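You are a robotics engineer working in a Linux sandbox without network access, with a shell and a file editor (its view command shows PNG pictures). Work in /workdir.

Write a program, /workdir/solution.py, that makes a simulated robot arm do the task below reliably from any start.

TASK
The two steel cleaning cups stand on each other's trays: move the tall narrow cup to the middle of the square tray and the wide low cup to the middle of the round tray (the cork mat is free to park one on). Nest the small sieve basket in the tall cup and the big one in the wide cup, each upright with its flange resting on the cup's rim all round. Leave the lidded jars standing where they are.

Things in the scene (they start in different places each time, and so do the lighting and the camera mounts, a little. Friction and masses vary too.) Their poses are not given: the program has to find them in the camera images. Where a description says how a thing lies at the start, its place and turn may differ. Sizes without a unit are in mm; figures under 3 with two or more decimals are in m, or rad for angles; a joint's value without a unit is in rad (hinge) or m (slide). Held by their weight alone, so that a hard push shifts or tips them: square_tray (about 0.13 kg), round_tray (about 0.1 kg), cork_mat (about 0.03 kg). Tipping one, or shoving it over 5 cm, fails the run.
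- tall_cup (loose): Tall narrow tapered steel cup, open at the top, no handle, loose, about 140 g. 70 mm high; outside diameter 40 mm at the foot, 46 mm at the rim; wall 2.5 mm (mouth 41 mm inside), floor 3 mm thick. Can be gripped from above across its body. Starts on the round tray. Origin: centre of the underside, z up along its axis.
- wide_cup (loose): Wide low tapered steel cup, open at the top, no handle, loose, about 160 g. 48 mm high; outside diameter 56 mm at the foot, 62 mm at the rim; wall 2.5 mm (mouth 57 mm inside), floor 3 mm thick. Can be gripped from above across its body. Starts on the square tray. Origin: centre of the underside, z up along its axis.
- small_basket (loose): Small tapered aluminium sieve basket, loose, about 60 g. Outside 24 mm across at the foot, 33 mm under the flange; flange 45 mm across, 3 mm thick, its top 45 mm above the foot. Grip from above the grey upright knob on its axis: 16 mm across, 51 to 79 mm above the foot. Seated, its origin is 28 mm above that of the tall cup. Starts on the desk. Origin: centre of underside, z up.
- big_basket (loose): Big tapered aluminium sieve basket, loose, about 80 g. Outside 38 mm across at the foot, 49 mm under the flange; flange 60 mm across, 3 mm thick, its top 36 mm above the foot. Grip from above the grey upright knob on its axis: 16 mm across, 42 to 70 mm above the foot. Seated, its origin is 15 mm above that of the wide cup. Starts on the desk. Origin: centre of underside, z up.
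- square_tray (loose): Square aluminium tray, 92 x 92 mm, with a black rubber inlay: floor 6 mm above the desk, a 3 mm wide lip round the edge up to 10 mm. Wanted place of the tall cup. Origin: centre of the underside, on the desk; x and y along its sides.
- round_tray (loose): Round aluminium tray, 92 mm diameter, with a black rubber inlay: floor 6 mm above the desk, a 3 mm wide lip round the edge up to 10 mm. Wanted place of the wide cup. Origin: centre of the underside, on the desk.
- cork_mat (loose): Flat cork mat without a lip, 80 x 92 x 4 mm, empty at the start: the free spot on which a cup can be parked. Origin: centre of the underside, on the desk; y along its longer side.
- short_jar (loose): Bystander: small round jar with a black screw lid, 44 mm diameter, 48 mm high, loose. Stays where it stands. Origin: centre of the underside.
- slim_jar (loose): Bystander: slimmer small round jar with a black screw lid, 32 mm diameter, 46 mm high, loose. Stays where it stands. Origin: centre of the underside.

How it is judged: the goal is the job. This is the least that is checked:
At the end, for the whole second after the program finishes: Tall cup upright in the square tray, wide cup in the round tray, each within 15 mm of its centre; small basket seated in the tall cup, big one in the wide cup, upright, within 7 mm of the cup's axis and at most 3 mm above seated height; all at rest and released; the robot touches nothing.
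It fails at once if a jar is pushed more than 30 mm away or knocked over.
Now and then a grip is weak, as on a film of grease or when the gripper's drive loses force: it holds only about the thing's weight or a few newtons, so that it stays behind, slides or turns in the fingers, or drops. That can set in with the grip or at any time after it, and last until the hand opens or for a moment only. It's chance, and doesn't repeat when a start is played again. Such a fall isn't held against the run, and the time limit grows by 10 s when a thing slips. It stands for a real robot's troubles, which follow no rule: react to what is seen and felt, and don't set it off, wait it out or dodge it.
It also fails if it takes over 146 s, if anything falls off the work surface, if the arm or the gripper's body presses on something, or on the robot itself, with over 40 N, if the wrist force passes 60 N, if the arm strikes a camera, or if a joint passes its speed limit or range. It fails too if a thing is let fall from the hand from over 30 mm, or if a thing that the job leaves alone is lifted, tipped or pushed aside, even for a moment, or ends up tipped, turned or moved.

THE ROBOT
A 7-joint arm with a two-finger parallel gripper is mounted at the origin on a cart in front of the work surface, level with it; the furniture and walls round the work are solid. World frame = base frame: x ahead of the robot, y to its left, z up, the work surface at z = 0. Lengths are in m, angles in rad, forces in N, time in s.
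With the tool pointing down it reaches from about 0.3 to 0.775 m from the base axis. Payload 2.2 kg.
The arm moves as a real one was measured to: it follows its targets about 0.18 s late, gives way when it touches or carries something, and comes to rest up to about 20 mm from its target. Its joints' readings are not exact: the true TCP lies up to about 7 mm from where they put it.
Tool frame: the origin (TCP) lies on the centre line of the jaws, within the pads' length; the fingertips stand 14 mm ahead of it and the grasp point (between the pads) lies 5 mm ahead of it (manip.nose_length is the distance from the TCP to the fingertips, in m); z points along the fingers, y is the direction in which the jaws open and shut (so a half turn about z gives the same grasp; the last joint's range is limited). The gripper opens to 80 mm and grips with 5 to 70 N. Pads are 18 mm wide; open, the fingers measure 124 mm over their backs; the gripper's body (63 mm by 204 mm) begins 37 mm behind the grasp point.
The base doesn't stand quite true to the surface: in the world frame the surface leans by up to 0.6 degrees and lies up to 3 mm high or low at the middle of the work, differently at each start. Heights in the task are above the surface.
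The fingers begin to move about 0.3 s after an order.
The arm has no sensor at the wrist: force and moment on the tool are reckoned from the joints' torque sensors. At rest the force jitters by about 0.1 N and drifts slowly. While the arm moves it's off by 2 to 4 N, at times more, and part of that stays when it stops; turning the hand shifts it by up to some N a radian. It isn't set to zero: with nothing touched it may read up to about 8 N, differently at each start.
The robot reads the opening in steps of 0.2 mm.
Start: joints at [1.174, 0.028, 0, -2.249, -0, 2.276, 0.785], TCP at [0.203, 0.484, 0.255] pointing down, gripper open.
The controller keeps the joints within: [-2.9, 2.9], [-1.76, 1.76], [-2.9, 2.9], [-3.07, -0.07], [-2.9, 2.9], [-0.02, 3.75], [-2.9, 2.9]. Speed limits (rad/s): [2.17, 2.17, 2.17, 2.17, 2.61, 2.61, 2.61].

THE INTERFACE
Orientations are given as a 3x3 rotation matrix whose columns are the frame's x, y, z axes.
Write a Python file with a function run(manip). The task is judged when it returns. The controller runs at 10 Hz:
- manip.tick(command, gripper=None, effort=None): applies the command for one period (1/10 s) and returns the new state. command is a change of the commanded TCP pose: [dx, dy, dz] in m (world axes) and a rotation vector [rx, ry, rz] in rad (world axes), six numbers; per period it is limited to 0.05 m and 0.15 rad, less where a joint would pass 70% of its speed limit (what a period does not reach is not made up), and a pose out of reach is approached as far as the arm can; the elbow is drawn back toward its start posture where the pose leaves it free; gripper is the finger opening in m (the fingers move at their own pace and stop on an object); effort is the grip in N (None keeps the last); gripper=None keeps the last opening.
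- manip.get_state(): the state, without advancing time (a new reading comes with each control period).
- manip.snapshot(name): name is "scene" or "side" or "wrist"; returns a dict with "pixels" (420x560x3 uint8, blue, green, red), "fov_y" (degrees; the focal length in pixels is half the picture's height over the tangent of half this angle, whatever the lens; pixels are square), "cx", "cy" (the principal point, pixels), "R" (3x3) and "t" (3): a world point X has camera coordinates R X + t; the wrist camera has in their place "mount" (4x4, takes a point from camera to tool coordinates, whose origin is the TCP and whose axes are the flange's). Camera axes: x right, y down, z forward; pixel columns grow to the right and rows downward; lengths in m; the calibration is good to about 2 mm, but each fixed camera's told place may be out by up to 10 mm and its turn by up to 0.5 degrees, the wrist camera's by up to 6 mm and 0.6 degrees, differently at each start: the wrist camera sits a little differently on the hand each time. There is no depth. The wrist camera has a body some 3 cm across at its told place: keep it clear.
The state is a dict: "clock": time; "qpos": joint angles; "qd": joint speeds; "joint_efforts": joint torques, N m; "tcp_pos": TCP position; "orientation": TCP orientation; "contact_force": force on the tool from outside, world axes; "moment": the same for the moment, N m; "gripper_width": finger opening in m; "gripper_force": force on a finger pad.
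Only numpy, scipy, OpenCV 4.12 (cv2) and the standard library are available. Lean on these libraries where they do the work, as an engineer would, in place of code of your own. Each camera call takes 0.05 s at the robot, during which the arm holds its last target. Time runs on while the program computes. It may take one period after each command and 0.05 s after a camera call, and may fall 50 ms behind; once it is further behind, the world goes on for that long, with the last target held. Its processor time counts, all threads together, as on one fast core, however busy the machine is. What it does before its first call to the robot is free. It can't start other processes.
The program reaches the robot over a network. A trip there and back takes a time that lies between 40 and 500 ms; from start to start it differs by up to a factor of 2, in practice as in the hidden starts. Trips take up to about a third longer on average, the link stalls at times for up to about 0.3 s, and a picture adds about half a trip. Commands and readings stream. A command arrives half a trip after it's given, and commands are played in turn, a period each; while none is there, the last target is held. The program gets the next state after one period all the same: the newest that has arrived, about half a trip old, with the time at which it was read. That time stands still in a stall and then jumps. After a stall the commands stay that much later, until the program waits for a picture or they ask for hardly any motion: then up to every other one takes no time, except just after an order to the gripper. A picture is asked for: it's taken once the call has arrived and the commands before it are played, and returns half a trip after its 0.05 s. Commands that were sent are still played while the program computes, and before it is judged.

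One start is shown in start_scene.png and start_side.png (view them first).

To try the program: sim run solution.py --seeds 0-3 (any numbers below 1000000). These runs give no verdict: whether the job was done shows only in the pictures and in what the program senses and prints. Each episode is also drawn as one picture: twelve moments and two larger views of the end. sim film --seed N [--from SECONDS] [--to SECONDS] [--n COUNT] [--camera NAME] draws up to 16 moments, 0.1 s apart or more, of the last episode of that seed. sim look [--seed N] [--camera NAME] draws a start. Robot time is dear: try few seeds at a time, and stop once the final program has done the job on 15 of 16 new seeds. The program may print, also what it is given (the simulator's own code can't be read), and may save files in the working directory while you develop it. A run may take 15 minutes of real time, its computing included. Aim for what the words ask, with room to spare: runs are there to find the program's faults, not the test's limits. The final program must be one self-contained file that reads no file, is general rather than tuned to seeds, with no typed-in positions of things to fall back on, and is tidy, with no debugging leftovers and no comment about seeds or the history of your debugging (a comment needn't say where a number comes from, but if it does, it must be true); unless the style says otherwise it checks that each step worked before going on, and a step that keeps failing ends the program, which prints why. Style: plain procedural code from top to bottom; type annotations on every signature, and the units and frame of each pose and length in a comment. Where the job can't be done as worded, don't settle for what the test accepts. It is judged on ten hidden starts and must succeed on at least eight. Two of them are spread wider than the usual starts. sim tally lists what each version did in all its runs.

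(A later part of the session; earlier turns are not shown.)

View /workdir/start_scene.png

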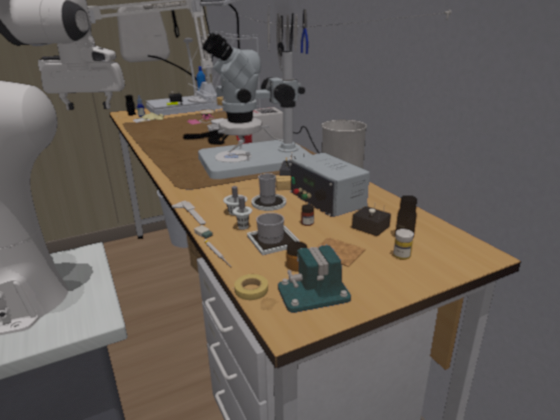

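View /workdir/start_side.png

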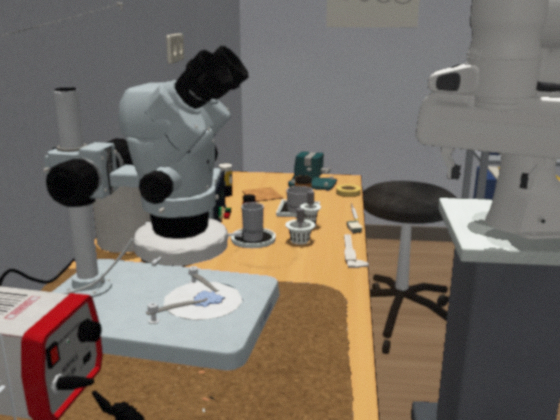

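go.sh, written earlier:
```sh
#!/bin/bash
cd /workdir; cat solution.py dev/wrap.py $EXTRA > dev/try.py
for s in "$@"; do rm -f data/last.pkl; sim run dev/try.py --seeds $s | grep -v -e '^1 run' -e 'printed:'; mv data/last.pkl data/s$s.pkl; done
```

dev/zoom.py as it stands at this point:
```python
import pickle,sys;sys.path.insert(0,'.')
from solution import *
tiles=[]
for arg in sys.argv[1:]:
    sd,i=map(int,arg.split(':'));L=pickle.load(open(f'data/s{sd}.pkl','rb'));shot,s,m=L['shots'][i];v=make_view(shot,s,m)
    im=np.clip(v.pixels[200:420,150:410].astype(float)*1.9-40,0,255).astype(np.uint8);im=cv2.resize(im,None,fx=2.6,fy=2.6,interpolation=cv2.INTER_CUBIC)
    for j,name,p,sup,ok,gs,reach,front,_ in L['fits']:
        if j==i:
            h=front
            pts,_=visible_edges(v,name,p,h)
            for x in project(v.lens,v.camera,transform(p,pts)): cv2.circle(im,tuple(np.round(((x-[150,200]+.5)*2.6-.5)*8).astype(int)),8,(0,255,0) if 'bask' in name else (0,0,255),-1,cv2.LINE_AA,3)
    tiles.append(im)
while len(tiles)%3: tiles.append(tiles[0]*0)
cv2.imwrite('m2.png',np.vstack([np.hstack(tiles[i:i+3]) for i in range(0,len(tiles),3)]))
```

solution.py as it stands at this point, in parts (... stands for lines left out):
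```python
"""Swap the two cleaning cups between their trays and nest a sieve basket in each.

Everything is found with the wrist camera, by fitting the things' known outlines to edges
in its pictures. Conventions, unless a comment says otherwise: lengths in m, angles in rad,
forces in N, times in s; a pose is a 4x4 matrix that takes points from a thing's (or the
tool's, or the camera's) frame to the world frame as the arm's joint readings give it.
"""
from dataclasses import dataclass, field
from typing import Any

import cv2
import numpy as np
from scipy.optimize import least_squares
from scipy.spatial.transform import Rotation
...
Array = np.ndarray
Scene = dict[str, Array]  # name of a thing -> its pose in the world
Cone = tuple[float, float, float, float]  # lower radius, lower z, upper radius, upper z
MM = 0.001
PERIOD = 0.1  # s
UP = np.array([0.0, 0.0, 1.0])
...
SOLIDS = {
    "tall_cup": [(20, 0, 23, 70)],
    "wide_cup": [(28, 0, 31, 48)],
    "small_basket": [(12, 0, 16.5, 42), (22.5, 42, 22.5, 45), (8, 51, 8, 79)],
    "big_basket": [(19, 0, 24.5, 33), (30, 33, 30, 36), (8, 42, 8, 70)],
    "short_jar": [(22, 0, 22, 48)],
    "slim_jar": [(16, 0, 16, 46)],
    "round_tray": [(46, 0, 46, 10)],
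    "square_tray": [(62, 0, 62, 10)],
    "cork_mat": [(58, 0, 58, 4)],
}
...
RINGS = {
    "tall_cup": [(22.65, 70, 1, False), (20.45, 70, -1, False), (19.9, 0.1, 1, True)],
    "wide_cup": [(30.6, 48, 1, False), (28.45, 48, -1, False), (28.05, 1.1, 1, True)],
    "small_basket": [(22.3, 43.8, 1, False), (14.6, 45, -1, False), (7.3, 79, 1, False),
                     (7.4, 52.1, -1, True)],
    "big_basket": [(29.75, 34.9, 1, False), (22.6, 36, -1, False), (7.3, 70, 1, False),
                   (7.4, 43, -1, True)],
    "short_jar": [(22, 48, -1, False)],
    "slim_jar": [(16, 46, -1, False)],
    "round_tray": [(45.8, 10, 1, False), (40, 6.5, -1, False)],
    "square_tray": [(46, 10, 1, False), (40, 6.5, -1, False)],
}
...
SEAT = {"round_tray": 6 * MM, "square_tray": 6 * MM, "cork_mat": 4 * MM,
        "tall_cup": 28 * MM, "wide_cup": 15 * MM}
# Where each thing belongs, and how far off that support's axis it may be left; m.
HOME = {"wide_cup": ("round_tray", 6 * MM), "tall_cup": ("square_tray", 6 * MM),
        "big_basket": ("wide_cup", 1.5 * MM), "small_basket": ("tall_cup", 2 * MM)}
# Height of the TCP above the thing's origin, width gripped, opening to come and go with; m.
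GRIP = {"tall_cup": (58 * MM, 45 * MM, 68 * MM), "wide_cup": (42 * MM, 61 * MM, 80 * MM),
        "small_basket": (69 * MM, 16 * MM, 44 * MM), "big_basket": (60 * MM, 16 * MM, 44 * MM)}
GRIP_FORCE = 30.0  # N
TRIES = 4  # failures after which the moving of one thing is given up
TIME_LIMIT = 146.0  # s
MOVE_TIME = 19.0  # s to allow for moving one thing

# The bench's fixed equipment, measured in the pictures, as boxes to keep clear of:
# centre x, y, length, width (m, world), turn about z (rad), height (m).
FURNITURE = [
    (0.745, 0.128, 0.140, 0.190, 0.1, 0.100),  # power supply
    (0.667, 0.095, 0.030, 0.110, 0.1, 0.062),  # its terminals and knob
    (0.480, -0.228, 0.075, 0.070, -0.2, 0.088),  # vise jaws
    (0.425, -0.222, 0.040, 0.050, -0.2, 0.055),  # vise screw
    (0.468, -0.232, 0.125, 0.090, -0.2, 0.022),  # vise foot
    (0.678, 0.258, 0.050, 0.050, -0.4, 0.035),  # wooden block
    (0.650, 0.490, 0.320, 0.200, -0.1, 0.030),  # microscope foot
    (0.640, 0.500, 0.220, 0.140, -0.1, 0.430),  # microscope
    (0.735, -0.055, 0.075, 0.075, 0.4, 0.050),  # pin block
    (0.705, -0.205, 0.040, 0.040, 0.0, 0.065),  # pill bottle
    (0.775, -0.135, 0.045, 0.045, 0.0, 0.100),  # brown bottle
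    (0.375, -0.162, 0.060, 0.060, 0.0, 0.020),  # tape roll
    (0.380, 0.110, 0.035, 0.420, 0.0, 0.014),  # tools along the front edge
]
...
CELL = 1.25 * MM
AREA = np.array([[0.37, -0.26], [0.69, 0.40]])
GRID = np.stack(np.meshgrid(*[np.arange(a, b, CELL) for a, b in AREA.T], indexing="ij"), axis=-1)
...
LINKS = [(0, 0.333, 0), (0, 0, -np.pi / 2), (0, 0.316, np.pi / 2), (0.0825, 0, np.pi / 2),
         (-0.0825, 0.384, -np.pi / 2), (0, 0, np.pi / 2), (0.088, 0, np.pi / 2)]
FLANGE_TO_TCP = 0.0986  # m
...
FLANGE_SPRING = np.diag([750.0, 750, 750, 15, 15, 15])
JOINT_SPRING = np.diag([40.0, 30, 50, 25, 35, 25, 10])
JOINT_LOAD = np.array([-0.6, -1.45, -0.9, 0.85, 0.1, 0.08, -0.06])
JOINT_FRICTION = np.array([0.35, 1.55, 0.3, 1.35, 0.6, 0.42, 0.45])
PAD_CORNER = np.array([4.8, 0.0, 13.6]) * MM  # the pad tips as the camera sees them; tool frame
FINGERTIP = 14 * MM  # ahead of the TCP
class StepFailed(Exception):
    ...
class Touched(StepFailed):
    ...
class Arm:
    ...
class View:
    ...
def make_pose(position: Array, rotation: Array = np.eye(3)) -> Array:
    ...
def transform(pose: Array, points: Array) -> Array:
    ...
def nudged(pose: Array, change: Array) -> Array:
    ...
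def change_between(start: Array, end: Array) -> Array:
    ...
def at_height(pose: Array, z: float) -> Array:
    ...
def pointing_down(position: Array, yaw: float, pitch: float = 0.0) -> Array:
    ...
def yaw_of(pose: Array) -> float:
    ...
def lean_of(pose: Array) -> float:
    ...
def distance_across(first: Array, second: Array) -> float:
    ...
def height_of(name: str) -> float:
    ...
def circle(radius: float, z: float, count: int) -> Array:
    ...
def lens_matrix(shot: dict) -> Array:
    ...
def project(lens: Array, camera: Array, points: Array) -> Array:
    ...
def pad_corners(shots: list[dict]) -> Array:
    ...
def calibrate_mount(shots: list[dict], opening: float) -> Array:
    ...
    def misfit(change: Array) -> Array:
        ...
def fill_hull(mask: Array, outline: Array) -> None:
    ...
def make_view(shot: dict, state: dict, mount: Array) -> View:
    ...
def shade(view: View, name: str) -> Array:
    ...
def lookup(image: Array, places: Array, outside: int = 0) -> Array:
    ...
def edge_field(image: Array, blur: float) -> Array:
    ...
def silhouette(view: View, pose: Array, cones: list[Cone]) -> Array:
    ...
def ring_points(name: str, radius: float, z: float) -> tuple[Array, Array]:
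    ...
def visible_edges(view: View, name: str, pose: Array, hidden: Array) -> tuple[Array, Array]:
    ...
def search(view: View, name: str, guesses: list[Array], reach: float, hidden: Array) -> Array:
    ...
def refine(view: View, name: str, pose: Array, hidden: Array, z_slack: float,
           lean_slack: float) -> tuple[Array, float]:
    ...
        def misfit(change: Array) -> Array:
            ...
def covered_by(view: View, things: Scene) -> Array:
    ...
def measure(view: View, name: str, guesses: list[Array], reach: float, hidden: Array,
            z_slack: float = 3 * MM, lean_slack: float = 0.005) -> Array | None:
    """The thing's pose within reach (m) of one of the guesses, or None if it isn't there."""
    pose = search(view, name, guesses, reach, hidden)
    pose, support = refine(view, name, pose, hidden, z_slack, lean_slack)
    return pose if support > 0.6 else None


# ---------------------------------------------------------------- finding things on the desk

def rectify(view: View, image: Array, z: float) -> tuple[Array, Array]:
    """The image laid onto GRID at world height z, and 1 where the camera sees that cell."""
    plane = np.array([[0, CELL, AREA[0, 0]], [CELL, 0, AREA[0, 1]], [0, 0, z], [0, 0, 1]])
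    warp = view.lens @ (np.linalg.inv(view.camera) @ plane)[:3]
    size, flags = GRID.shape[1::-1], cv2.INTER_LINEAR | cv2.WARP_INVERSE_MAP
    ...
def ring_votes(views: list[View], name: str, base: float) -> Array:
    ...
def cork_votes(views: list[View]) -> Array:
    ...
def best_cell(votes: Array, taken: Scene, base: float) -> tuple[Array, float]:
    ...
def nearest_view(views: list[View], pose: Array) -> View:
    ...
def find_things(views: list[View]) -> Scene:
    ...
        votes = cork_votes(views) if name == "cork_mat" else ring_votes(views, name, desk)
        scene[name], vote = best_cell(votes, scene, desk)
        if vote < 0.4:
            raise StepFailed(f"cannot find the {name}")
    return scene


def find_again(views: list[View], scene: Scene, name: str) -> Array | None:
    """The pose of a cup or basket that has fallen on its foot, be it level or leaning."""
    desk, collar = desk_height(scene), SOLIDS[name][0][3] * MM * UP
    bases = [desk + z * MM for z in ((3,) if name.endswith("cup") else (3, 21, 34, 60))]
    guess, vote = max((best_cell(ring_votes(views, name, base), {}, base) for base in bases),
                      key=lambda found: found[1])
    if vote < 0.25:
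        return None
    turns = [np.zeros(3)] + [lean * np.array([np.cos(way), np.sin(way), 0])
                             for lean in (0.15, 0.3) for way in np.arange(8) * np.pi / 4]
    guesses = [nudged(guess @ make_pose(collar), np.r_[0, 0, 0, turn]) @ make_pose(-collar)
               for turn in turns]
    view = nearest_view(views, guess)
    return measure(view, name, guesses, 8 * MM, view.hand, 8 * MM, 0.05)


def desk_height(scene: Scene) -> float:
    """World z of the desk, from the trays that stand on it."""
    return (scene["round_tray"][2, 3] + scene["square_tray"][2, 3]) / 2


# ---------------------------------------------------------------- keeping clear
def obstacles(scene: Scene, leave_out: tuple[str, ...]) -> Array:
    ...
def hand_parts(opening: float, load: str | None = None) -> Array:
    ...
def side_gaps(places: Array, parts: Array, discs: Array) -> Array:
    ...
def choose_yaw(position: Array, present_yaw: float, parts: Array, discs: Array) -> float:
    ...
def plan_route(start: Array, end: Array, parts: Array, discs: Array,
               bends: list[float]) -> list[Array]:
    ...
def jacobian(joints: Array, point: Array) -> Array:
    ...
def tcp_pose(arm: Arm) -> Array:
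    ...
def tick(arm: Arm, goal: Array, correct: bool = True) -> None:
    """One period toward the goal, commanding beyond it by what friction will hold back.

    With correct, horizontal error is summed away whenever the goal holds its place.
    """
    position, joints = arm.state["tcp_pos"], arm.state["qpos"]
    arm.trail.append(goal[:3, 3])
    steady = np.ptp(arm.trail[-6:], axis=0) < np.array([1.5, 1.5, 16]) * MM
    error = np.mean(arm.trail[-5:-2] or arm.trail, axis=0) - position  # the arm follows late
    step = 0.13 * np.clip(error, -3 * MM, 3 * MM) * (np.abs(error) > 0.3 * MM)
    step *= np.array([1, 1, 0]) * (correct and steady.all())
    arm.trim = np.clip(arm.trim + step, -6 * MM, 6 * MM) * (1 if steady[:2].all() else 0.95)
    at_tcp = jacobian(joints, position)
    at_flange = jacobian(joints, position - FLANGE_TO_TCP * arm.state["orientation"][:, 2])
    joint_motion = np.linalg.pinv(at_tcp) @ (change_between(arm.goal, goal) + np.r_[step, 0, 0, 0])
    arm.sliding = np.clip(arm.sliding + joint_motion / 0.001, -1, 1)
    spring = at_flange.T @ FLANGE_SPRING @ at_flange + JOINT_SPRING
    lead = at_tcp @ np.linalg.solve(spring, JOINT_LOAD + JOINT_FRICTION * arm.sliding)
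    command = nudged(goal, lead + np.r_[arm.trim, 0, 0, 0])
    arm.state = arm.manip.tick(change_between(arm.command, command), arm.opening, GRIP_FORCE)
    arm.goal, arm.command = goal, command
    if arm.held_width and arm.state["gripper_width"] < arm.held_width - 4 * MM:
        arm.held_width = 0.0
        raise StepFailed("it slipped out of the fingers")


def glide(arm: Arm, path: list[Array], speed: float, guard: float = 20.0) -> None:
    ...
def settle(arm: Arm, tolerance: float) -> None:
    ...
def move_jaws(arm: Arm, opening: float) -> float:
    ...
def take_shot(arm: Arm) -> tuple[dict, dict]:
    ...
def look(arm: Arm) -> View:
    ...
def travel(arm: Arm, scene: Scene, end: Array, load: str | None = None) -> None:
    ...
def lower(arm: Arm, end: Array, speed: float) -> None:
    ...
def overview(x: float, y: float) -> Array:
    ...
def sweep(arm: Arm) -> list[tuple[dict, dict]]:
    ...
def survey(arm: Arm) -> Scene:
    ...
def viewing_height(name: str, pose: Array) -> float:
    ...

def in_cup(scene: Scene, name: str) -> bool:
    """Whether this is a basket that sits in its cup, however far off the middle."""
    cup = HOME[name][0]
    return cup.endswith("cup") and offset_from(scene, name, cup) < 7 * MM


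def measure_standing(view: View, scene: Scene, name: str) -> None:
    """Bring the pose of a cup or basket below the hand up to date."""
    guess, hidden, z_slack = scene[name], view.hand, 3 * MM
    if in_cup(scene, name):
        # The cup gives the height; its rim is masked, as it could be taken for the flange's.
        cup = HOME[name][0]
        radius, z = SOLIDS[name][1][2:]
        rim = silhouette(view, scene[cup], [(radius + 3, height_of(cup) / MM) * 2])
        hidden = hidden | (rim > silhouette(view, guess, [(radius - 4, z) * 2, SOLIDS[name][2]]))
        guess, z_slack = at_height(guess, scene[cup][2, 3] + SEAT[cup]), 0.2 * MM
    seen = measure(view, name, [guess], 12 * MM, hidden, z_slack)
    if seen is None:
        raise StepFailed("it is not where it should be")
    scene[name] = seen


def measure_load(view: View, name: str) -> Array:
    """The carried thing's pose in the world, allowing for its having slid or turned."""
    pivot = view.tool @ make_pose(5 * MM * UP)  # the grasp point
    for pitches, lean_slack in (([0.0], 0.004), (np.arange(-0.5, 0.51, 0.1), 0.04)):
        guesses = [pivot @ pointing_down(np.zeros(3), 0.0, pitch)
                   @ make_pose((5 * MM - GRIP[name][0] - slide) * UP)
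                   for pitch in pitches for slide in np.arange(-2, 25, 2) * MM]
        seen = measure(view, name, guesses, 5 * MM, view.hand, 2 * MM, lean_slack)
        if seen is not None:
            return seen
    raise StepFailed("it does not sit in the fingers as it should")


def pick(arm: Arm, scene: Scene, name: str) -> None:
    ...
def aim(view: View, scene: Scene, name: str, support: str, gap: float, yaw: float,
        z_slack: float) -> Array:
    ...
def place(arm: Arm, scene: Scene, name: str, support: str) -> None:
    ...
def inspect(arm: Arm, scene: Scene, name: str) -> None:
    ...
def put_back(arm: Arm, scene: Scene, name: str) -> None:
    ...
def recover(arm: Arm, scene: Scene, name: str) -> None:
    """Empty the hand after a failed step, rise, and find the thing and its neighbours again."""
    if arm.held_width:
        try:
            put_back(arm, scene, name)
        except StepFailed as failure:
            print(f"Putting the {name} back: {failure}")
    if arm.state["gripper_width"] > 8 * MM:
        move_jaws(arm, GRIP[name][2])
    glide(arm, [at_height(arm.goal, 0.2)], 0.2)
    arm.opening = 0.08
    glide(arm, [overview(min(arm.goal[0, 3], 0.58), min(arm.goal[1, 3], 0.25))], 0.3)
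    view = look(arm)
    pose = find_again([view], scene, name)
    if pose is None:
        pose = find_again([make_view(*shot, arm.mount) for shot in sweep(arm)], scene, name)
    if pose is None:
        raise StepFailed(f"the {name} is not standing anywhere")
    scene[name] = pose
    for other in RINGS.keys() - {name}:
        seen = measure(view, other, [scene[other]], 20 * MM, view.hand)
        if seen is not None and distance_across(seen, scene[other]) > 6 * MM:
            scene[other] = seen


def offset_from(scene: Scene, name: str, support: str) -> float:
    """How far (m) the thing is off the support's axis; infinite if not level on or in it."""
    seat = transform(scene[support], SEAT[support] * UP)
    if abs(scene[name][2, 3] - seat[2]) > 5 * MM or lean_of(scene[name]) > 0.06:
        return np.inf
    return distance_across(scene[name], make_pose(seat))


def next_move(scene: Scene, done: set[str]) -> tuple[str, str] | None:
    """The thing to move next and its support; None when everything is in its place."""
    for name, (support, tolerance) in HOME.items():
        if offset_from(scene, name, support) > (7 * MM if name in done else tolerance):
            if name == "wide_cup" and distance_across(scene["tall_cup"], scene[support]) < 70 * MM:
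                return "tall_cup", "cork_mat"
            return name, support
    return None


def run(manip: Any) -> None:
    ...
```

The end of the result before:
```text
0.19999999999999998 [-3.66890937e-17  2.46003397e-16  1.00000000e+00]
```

```bash
cd /workdir; python3 - <<'E'
s=open('solution.py').read()
s=s[:s.index('def next_move')]+'''def next_move(scene: Scene, allowed: dict[str, float]) -> tuple[str, str] | None:
    """The thing to move next and its support; None if all are within the allowed offsets (m)."""
    for name, (support, _) in HOME.items():
        if offset_from(scene, name, support) <= allowed[name]:
            continue
        for basket in ("big_basket", "small_basket"):
            if HOME[basket][0] == name and in_cup(scene, basket):
                return basket, "cork_mat"
        if name == "wide_cup" and distance_across(scene["tall_cup"], scene[support]) < 70 * MM:
            return "tall_cup", "cork_mat"
        return name, support
    return None


def do_job(arm: Arm) -> None:
    scene = survey(arm)
    allowed = {name: tolerance for name, (_, tolerance) in HOME.items()}
    tries = Counter()
    while move := next_move(scene, allowed):
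        name, support = move
        offset = offset_from(scene, name, support)
        to_do = sum(offset_from(scene, other, HOME[other][0]) > allowed[other] for other in HOME)
        late = arm.state["clock"] + to_do * MOVE_TIME > TIME_LIMIT
        if support == HOME[name][0] and offset < allowed[name] + 4 * MM and (late or tries[move] >= 3):
            print(f"The {name} stays {offset / MM:.1f} mm off the middle: out of time or tries")
            allowed[name] += 4 * MM
            continue
        if tries[move] == TRIES:
            raise StepFailed(f"moving the {name} to the {support} keeps failing")
        tries[move] += 1
        try:
            pick(arm, scene, name)
            place(arm, scene, name, support)
            inspect(arm, scene, name)
            print(f"{name} to {support}: {offset_from(scene, name, support) / MM:.1f} mm off the middle")
        except StepFailed as failure:
            print(f"{name} to {support}: {failure}")
            recover(arm, scene, name)


def run(manip: Any) -> None:
    state = manip.get_state()
    start = make_pose(state["tcp_pos"], state["orientation"])
    try:
        do_job(Arm(manip, state, start, start))
        print("Done: both cups are on their trays with their baskets in them")
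    except StepFailed as failure:
        print(f"Stopped: {failure}")
'''
s=s.replace("from dataclasses import","from collections import Counter\nfrom dataclasses import")
s=s.replace("TRIES = 4  # failures after which the moving of one thing is given up","TRIES = 4  # of one step, before the job is given up")
open('solution.py','w').write(s)
E
sed -i 's/<5: return/<4: return/' dev/top.py; EXTRA=dev/top.py dev/go.sh 8 9 10 11 12 13 | grep -v drawn
```

```text
seed 8: ran (93.98 s, 1.48 s of it while the program computed)
  peaks (forces smoothed over 0.04 s; joint_speed as a share of its limit): {'wrist_N': 2.48, 'joint_speed': 0.47}
    tall_cup to cork_mat: 1.6 mm off the middle
    wide_cup to round_tray: 2.5 mm off the middle
    tall_cup to square_tray: 1.7 mm off the middle
    big_basket to wide_cup: 1.3 mm off the middle
    small_basket to tall_cup: 0.6 mm off the middle
    Done: both cups are on their trays with their baskets in them
seed 9: ran (108.02 s, 1.35 s of it while the program computed)
  peaks (forces smoothed over 0.04 s; joint_speed as a share of its limit): {'wrist_N': 3.66, 'joint_speed': 0.69}
    tall_cup to cork_mat: the grip is weak
    tall_cup to cork_mat: 2.7 mm off the middle
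    wide_cup to round_tray: 1.0 mm off the middle
    tall_cup to square_tray: 1.9 mm off the middle
    big_basket to wide_cup: 1.4 mm off the middle
    small_basket to tall_cup: 0.9 mm off the middle
    Done: both cups are on their trays with their baskets in them
seed 10: ran (107.39 s, 1.46 s of it while the program computed)
  peaks (forces smoothed over 0.04 s; joint_speed as a share of its limit): {'wrist_N': 2.56, 'joint_speed': 0.48}
    tall_cup to cork_mat: 3.1 mm off the middle
    wide_cup to round_tray: 1.1 mm off the middle
    tall_cup to square_tray: 2.0 mm off the middle
    big_basket to wide_cup: 1.0 mm off the middle
    small_basket to tall_cup: the grip is weak
    small_basket to tall_cup: 1.1 mm off the middle
    Done: both cups are on their trays with their baskets in them
seed 11: ran (84.38 s, 2.17 s of it while the program computed)
  peaks (forces smoothed over 0.04 s; joint_speed as a share of its limit): {'wrist_N': 3.64, 'joint_speed': 0.45}
    tall_cup to cork_mat: 1.2 mm off the middle
    wide_cup to round_tray: 1.5 mm off the middle
    tall_cup to square_tray: 1.4 mm off the middle
    big_basket to wide_cup: the grip is weak
    big_basket to wide_cup: it is not where it should be
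    big_basket to wide_cup: it is not where it should be
    big_basket to wide_cup: it is not where it should be
    Stopped: moving the big_basket to the wide_cup keeps failing
seed 12: ran (81.18 s, 2.68 s of it while the program computed)
  peaks (forces smoothed over 0.04 s; joint_speed as a share of its limit): {'wrist_N': 2.93, 'joint_speed': 0.43}
    tall_cup to cork_mat: 1.0 mm off the middle
    wide_cup to round_tray: 1.6 mm off the middle
    tall_cup to square_tray: 1.5 mm off the middle
    big_basket to wide_cup: the grip is weak
    big_basket to wide_cup: it is not where it should be
    big_basket to wide_cup: it is not where it should be
    big_basket to wide_cup: it is not where it should be
    Stopped: moving the big_basket to the wide_cup keeps failing
seed 13: ran (93.61 s, 1.62 s of it while the program computed)
  peaks (forces smoothed over 0.04 s; joint_speed as a share of its limit): {'wrist_N': 2.54, 'joint_speed': 0.48}
    tall_cup to cork_mat: 3.0 mm off the middle
    wide_cup to round_tray: 1.6 mm off the middle
    tall_cup to square_tray: 3.0 mm off the middle
    big_basket to wide_cup: 1.0 mm off the middle
    small_basket to tall_cup: 1.3 mm off the middle
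    Done: both cups are on their trays with their baskets in them
```

```bash
cd /workdir; python3 dev/show.py 11 55 75 x 2>/dev/null; python3 dev/show.py 11 55 75 0 | cut -c1-170; cp m.png m4.png;  python3 dev/show.py 12 53 70 0 | cut -c1-170; python3 -c "
import cv2,numpy as np
cv2.imwrite('m.png',np.vstack([cv2.imread('m4.png'),cv2.imread('m.png')]))"; python3 - <<'E'
import pickle,numpy as np
L=pickle.load(open('/workdir/data/s9.pkl','rb'));T=L['ticks']
v=[(np.abs(t[2]['qd'])/[2.17,2.17,2.17,2.17,2.61,2.61,2.61]) for t in T];i=np.argmax([x.max() for x in v]);print(T[i][2]['clock'],v[i].round(2),[e[1:3] for e in L['ev'] if e[0]<i][-3:])
E
```

View /workdir/m.png

```text
18 63.6 big_basket [519.6  44.6  -0.1] lean [ 4.3 10. ] sup 0.87 n 190 tool [-53.3   6.7 281.2] yaw 0.00
18 63.6 wide_cup [490.3 196.7   1.5] lean [-0.6  0.6] sup 0.95 n 187 tool [ -80.2 -145.4  269.9] yaw 0.00
18 63.6 short_jar [ 640.3 -154.3   -5.6] lean [-0.2  0. ] sup 0.84 n 55 tool [ 58.7 205.7 326.1] yaw 0.00
18 63.6 tall_cup [584.4 -57.2   5.4] lean [-0.5  0.9] sup 0.95 n 171 tool [  9.6 108.5 297.3] yaw 0.00
18 63.6 small_basket [ 493.9 -130.    -1.7] lean [-0.2  1. ] sup 0.95 n 139 tool [-78.4 181.3 274.6] yaw 0.00
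18 63.6 square_tray [582.9 -56.9  -0.5] lean [-0.2  0.5] sup 0.95 n 128 tool [  6.3 108.3 302.4] yaw 0.00
18 63.6 round_tray [489.4 197.   -5.5] lean [-0.2  0.4] sup 0.72 n 160 tool [ -83.3 -145.7  276.3] yaw 0.00
18 63.6 slim_jar [ 601.2 -243.8   -2.6] lean [0. 0.] sup 0.00 n 0 tool [ 22.6 295.1 310.5] yaw 0.00
19 67.2 big_basket [517.3  46.    2.1] lean [6.8 8.4] sup 0.52 n 173 tool [-5.9  8.3 97.6] yaw -0.00
20 69.8 big_basket [519.6  44.1   0.6] lean [ 4.5 10.8] sup 0.88 n 190 tool [-56.    9.9 279.6] yaw 0.00
20 69.8 wide_cup [490.4 196.7   1.7] lean [-0.6  0.6] sup 0.93 n 187 tool [ -83.  -142.7  269. ] yaw 0.00
20 69.8 short_jar [ 641.6 -157.2   -9.9] lean [-0.1  0.1] sup 0.86 n 51 tool [ 55.6 211.3 329.5] yaw 0.00
20 69.8 tall_cup [584.6 -57.2   5.4] lean [-0.6  1. ] sup 0.94 n 170 tool [  6.8 111.3 296.3] yaw 0.00
20 69.8 small_basket [ 494.  -129.8   -1.1] lean [-0.2  1. ] sup 0.95 n 140 tool [-81.  183.7 273. ] yaw 0.00
20 69.8 square_tray [583.  -57.   -0.4] lean [-0.2  0.5] sup 0.94 n 128 tool [  3.4 111.  301.3] yaw 0.00
20 69.8 round_tray [489.5 197.   -5.4] lean [-0.3  0.4] sup 0.73 n 160 tool [ -86.1 -143.1  275.4] yaw 0.00
20 69.8 slim_jar [ 601.2 -243.8   -2.6] lean [0. 0.] sup 0.00 n 0 tool [ 19.6 297.8 309.4] yaw 0.00
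21 73.5 big_basket [518.1  45.6   3. ] lean [6.3 8.9] sup 0.51 n 172 tool [-5.9  8.5 97.4] yaw 0.00
18 60.7 big_basket [485.4 253.7   1.1] lean [-7.6  1.5] sup 0.88 n 189 tool [-46.4  -5.1 281.5] yaw 0.00
18 60.7 small_basket [468.9 -59.6   0.6] lean [-0.2  0. ] sup 0.00 n 0 tool [-62.8 308.1 277.4] yaw 0.00
18 60.7 tall_cup [495.6 130.8   6.2] lean [-0.8  0.1] sup 0.96 n 171 tool [-35.3 117.8 280.3] yaw 0.00
18 60.7 round_tray [561.    6.8   1. ] lean [-0.3  0.3] sup 1.00 n 78 tool [ 24.7 241.9 306.8] yaw 0.00
18 60.7 square_tray [494.7 131.3  -0.7] lean [-0.5  0.2] sup 0.89 n 128 tool [-38.4 117.2 286.5] yaw 0.00
18 60.7 short_jar [ 502.5 -138.8    1.5] lean [0. 0.] sup 0.00 n 0 tool [-30.9 387.3 287.7] yaw 0.00
18 60.7 wide_cup [561.9   7.9   8.7] lean [-0.6  0.4] sup 1.00 n 32 tool [ 28.  240.8 299.8] yaw 0.00
18 60.7 slim_jar [613.7 -68.8   1.5] lean [0. 0.] sup 0.00 n 0 tool [ 74.5 317.5 323.7] yaw 0.00
19 64.3 big_basket [484.2 251.   -0.8] lean [-6.9  1.7] sup 0.55 n 172 tool [  5.9   1.2 101.4] yaw 0.01
20 66.8 big_basket [480.6 258.6   0.3] lean [ 0.4 -6.9] sup 0.89 n 184 tool [-49.2  -9.8 282.2] yaw 0.00
20 66.8 small_basket [468.9 -59.6   0.6] lean [-0.2  0. ] sup 0.00 n 0 tool [-60.4 308.3 278.4] yaw 0.00
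20 66.8 tall_cup [495.6 130.7   6.9] lean [-0.9  0.1] sup 0.95 n 171 tool [-33. 118. 281.] yaw 0.00
20 66.8 round_tray [561.    6.8   1.9] lean [-0.3  0.3] sup 1.00 n 78 tool [ 27.1 242.  307.1] yaw 0.00
20 66.8 square_tray [494.7 131.2   0. ] lean [-0.5  0.1] sup 0.89 n 128 tool [-36.1 117.5 287.2] yaw 0.00
20 66.8 short_jar [ 502.5 -138.8    1.5] lean [0. 0.] sup 0.00 n 0 tool [-28.4 387.5 288.6] yaw 0.00
20 66.8 wide_cup [562.    7.6   9. ] lean [-0.6  0.4] sup 1.00 n 32 tool [ 30.4 241.2 300.7] yaw 0.00
20 66.8 slim_jar [613.7 -68.8   1.5] lean [0. 0.] sup 0.00 n 0 tool [ 76.8 317.5 324.8] yaw 0.00
105.65 [0.15 0.16 0.   0.12 0.69 0.02 0.56] [('move_jaws', [0.044]), ('inspect', ['small_basket']), ('look', [])]
```

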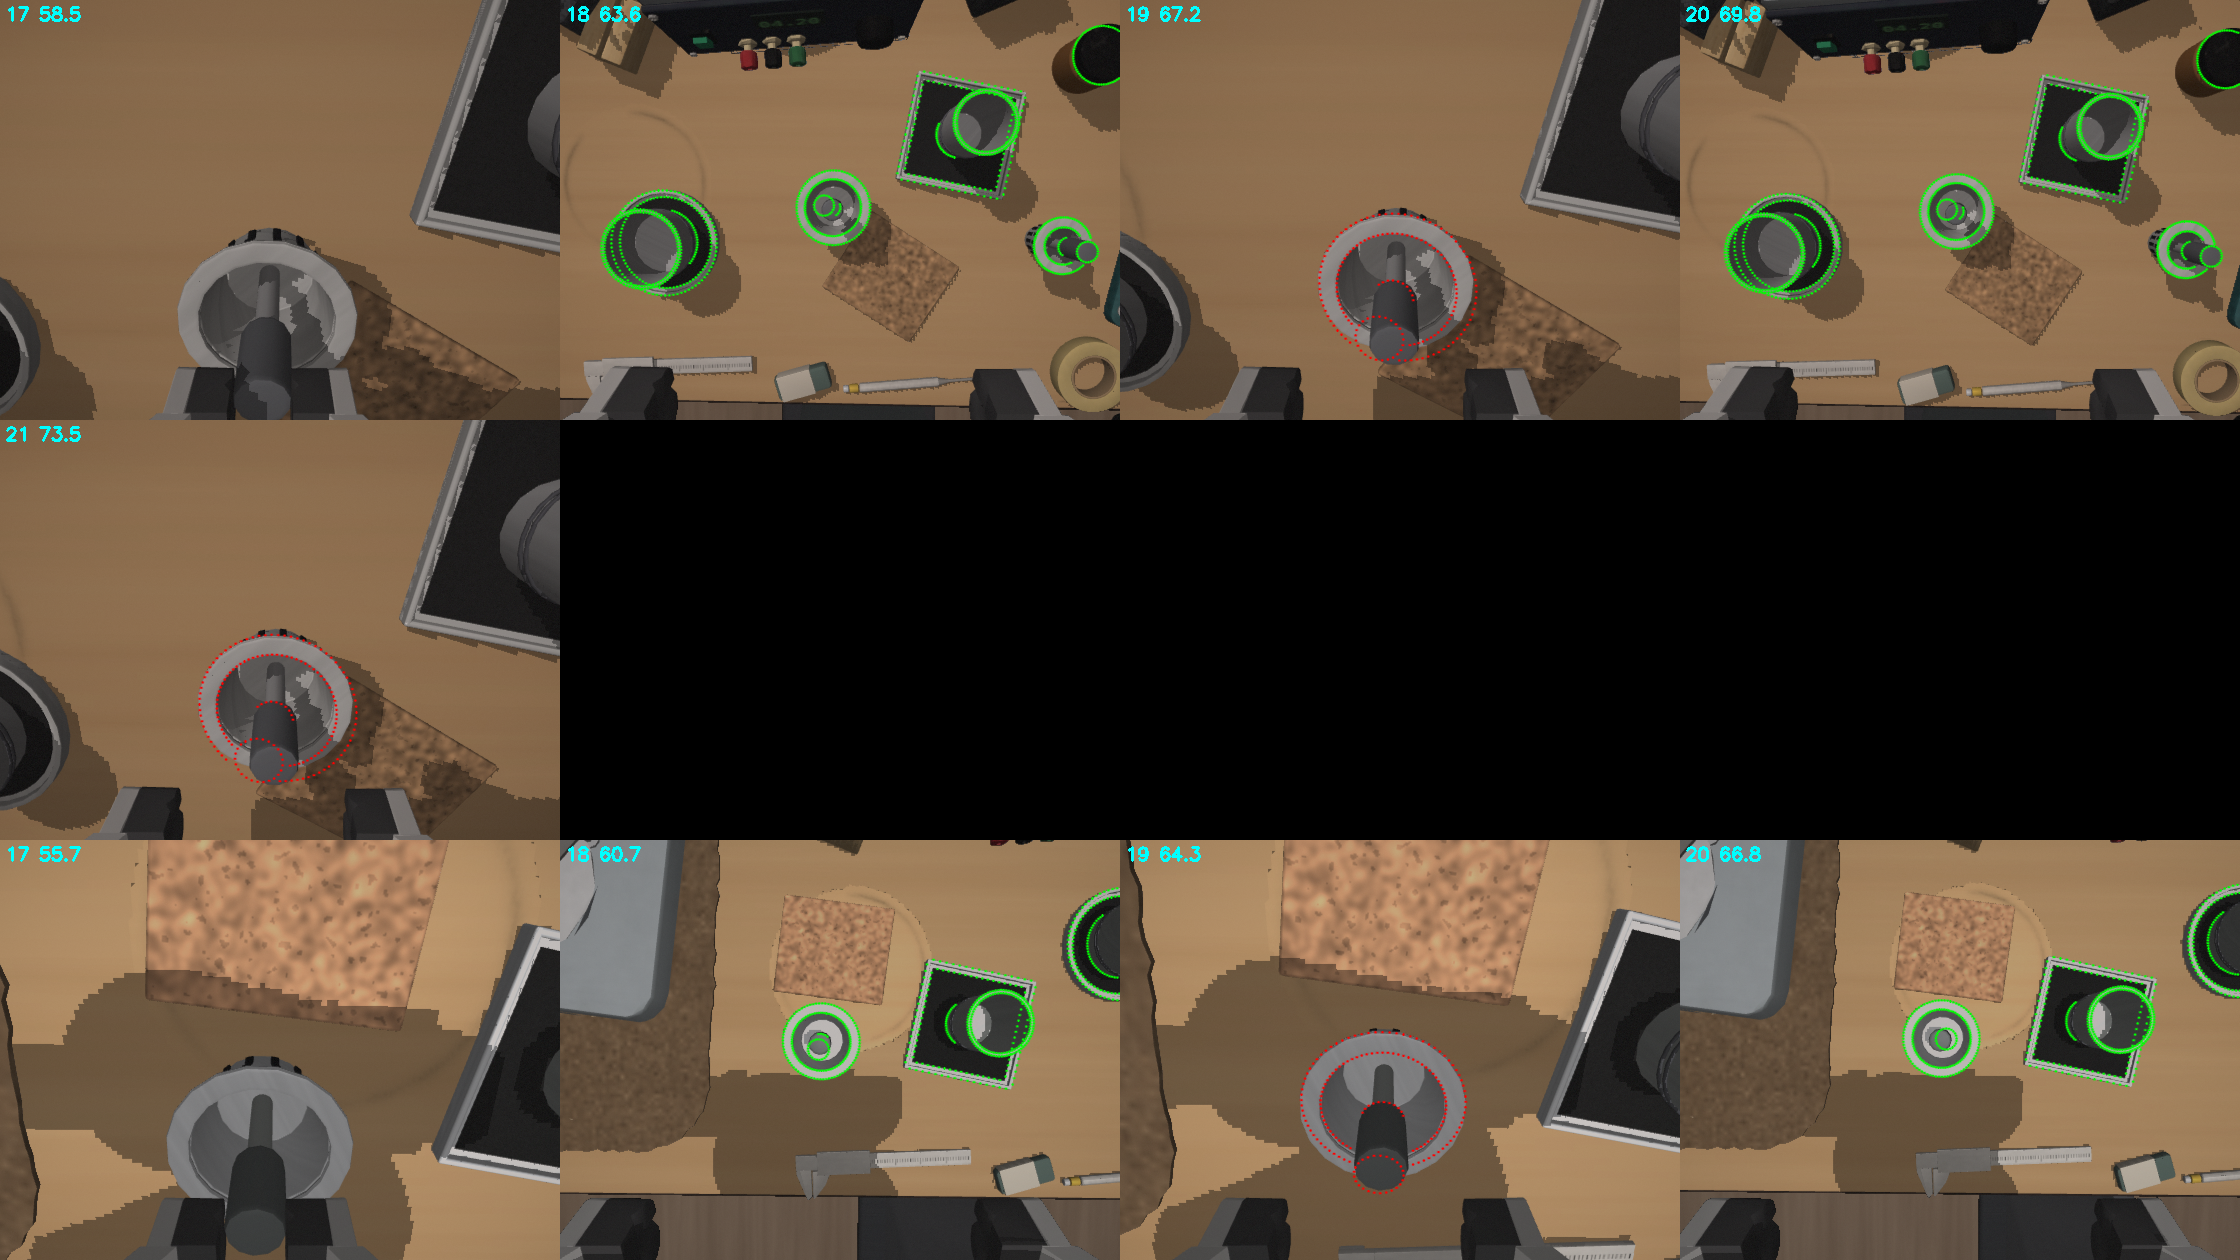

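```bash
cd /workdir; python3 - <<'E'
s=open('solution.py').read()
def rep(a,b):
    global s
    assert s.count(a)==1,(s.count(a),a); s=s.replace(a,b)
def between(a,b,new):
    global s
    i=s.index(a);j=s.index(b,i) if b else len(s);s=s[:i]+new+s[j:]
rep('''# ---------------------------------------------------------------- finding''','''def measure_on_foot(view: View, name: str, guess: Array, z_slack: float) -> Array | None:
    """A cup's or basket's pose near the guess: level if that fits, else leaning on something."""
    collar = SOLIDS[name][0][3] * MM * UP  # the middle of its rim or flange; thing's frame
    centre = transform(guess, collar)
    ways = circle(1 / MM, 0, 8)
    for turns, lean_slack in ((np.zeros((1, 3)), 0.005), (np.vstack([0.15 * ways, 0.3 * ways]), 0.05)):
        guesses = [make_pose(centre, turn) @ make_pose(-collar)
                   for turn in Rotation.from_rotvec(turns).as_matrix()]
        seen = measure(view, name, guesses, 12 * MM, view.hand, z_slack, lean_slack)
        if seen is not None:
            return seen
    return None


# ---------------------------------------------------------------- finding''')
between('def find_again','def desk_height','''def find_again(views: list[View], scene: Scene, name: str) -> Array | None:
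    """The pose of a cup or basket that has landed on its foot, on the desk or in a cup."""
    heights = (3,) if name.endswith("cup") else (3, 21, 34, 60)  # mm above the desk
    bases = [desk_height(scene) + z * MM for z in heights]
    guess, vote = max((best_cell(ring_votes(views, name, base), {}, base) for base in bases),
                      key=lambda found: found[1])
    return measure_on_foot(nearest_view(views, guess), name, guess, 8 * MM) if vote > 0.25 else None


''')
between('def measure_standing','def measure_load','''def measure_standing(view: View, scene: Scene, name: str) -> None:
    """Bring the pose of a cup or basket below the hand up to date."""
    seen = None
    if in_cup(scene, name):
        # The cup gives the height; its rim is masked, as it could be taken for the flange's.
        cup = HOME[name][0]
        guess = make_pose(transform(scene[cup], SEAT[cup] * UP))
        radius, z = SOLIDS[name][1][2:]
        rim = silhouette(view, scene[cup], [(radius + 3, height_of(cup) / MM) * 2])
        inside = silhouette(view, guess, [(radius - 4, z) * 2, SOLIDS[name][2]])
        seen = measure(view, name, [guess], 7 * MM, view.hand | (rim > inside), 0.2 * MM)
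    if seen is None:
        seen = measure_on_foot(view, name, scene[name], 3 * MM)
    if seen is None:
        raise StepFailed("it is not where it should be")
    scene[name] = seen


''')
rep('''    command = nudged(goal, lead + np.r_[arm.trim, 0, 0, 0])
    arm.state = arm.manip.tick(change_between(arm.command, command), arm.opening, GRIP_FORCE)
    arm.goal, arm.command = goal, command
''','''    change = change_between(arm.command, nudged(goal, lead + np.r_[arm.trim, 0, 0, 0]))
    # Stay inside the controller's limits for one period: what it cut off would be lost.
    change /= max(1, np.linalg.norm(change[:3]) / 0.045, np.linalg.norm(change[3:]) / 0.14,
                  np.abs(np.linalg.pinv(at_tcp) @ change).max() / 0.135)
    arm.state = arm.manip.tick(change, arm.opening, GRIP_FORCE)
    arm.goal, arm.command = goal, nudged(arm.command, change)
''')
rep('''    glide(arm, [at_height(arm.goal, 0.2)], 0.2)
    arm.opening = 0.08
''','''        if distance_across(arm.goal, scene[name]) < 10 * MM:
            with suppress(StepFailed):
                inspect(arm, scene, name)
                return
    glide(arm, [at_height(arm.goal, max(arm.goal[2, 3], 0.18))], 0.2)
    arm.opening = 0.08
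''')
rep("from dataclasses","from contextlib import suppress\nfrom dataclasses")
open('solution.py','w').write(s)
E
cat > dev/t6.py <<'E'
import pickle,sys;sys.path.insert(0,'.')
from solution import *
np.set_printoptions(linewidth=200,suppress=True,precision=1)
o=[]
for sd in sys.argv[1:]:
    L=pickle.load(open(f'data/s{sd}.pkl','rb'))
    for k,name in ((-2,'small_basket'),(-1,'big_basket')):
        cup=HOME[name][0];b=[f for f in L['fits'] if f[1]==name][-1];cs=[f for f in L['fits'] if f[1]==cup and f[0]<b[0]];c=cs[-1]
        d=(transform(b[2],np.array([0,0,SOLIDS[name][0][3]*MM]))-transform(c[2],height_of(cup)*UP))*1000
        st=L['shots'][b[0]][1];yaw=yaw_of(make_pose(st['tcp_pos'],st['orientation']))
        shot,s,m=L['shots'][k];v=make_view(shot,s,m);p=search(v,name,[b[2]],.008,v.hand);p,_=refine(v,name,p,v.hand,.002,.002)
        # radial profile of the outer silhouette about the inner ring's centre
        R=RINGS[name];RINGS[name]=R[1:2];p,_=refine(v,name,p,v.hand,.0005,.001);RINGS[name]=R
        r0=R[0][0];rr=np.arange(r0-3,r0+4,.1);ang=np.arange(96)*2*np.pi/96;P=np.stack([np.outer(np.cos(ang),rr),np.outer(np.sin(ang),rr),np.full((96,len(rr)),SOLIDS[name][0][3]+.5)],-1)*MM
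        pr=lookup(v.pixels[...,0].astype(np.float32),project(v.lens,v.camera,transform(p,P)))
        e=[]
        for row in pr:
            t=(np.median(row[:15])*.45+row.min()*.55);i=row.argmin();j=np.nonzero(row[:i+1]>t)[0];e.append(rr[j[-1]] if len(j) else r0)
        e=np.array(e);A=np.c_[np.ones(96),np.cos(ang),np.sin(ang)];x=np.linalg.lstsq(A,e,rcond=None)[0]
        print(sd,name,f'yaw {yaw:.2f}','measured',d[:2],'hand',(Rotation.from_rotvec(-yaw*UP).apply(d))[:2],'cup z looks',[round(f[2][2,3]*1000,1) for f in cs[-3:]],'silhouette r %.1f'%x[0],'basket minus silhouette',-x[1:])
        o.append(cv2.resize(np.clip(shot['pixels'][125:305,185:365]*1.4-20,0,255).astype(np.uint8),None,fx=2.8,fy=2.8,interpolation=cv2.INTER_CUBIC))
cv2.imwrite('m2.png',np.vstack([np.hstack(o[0::2]),np.hstack(o[1::2])]))
E
python3 dev/t6.py 2 3 6 7;python3 dev/t6.py 8 9 10 13
```

View /workdir/m2.png

```text
2 small_basket yaw 0.00 measured [ 1.3 -0.8] hand [ 1.3 -0.8] cup z looks [np.float64(5.4), np.float64(5.6), np.float64(5.4)] silhouette r 22.4 basket minus silhouette [ 0.2 -0.2]
2 big_basket yaw -0.00 measured [ 0.2 -0.8] hand [ 0.2 -0.8] cup z looks [np.float64(7.4), np.float64(7.3), np.float64(7.2)] silhouette r 30.2 basket minus silhouette [ 0.1 -0.6]
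3 small_basket yaw -0.00 measured [ 1.6 -1. ] hand [ 1.6 -1. ] cup z looks [np.float64(4.5), np.float64(4.7), np.float64(6.2)] silhouette r 22.6 basket minus silhouette [ 0.8 -0.3]
3 big_basket yaw -0.07 measured [ 1.1 -0.2] hand [ 1.1 -0.1] cup z looks [np.float64(4.2), np.float64(4.4), np.float64(5.5)] silhouette r 29.9 basket minus silhouette [ 0.5 -0. ]
6 small_basket yaw 0.00 measured [ 1.4 -0.4] hand [ 1.4 -0.4] cup z looks [np.float64(9.0), np.float64(8.9), np.float64(10.5)] silhouette r 22.9 basket minus silhouette [0.9 0. ]
6 big_basket yaw 0.00 measured [ 0.6 -0.7] hand [ 0.6 -0.7] cup z looks [np.float64(9.0), np.float64(8.7), np.float64(8.8)] silhouette r 30.7 basket minus silhouette [-0.7 -0.5]
7 small_basket yaw -0.21 measured [ 1.1 -0.6] hand [ 1.2 -0.3] cup z looks [np.float64(8.7), np.float64(9.1), np.float64(8.9)] silhouette r 22.5 basket minus silhouette [0.2 0.1]
7 big_basket yaw -0.21 measured [ 0.5 -1.5] hand [ 0.8 -1.3] cup z looks [np.float64(7.2), np.float64(7.4), np.float64(6.8)] silhouette r 30.4 basket minus silhouette [ 0.2 -0.7]
8 small_basket yaw 0.00 measured [ 0.4 -0.6] hand [ 0.4 -0.6] cup z looks [np.float64(6.0), np.float64(6.1), np.float64(6.1)] silhouette r 22.5 basket minus silhouette [ 0.2 -0.1]
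8 big_basket yaw 0.00 measured [ 1.1 -0.7] hand [ 1.1 -0.7] cup z looks [np.float64(6.1), np.float64(6.0), np.float64(6.0)] silhouette r 31.0 basket minus silhouette [-0.2  0.2]
9 small_basket yaw -0.49 measured [ 0.8 -0.9] hand [ 1.2 -0.4] cup z looks [np.float64(5.0), np.float64(4.9), np.float64(5.0)] silhouette r 22.4 basket minus silhouette [ 0.1 -0.2]
9 big_basket yaw -0.49 measured [ 1.  -1.2] hand [ 1.4 -0.6] cup z looks [np.float64(6.4), np.float64(6.7), np.float64(6.7)] silhouette r 31.0 basket minus silhouette [ 0.3 -1.6]
10 small_basket yaw 0.00 measured [ 0.9 -0.9] hand [ 0.8 -0.9] cup z looks [np.float64(8.1), np.float64(8.1), np.float64(8.1)] silhouette r 22.4 basket minus silhouette [ 0.3 -0.2]
10 big_basket yaw 0.00 measured [ 2.5 -1.2] hand [ 2.5 -1.3] cup z looks [np.float64(7.4), np.float64(7.6), np.float64(7.6)] silhouette r 30.2 basket minus silhouette [ 0.5 -0.1]
13 small_basket yaw -0.21 measured [ 0.9 -1.2] hand [ 1.1 -1. ] cup z looks [np.float64(6.3), np.float64(6.5), np.float64(6.5)] silhouette r 22.4 basket minus silhouette [ 0.1 -0.3]
13 big_basket yaw -0.21 measured [ 0.8 -0.7] hand [ 0.9 -0.5] cup z looks [np.float64(6.4), np.float64(6.5), np.float64(6.5)] silhouette r 30.8 basket minus silhouette [-0.1 -1.3]
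```

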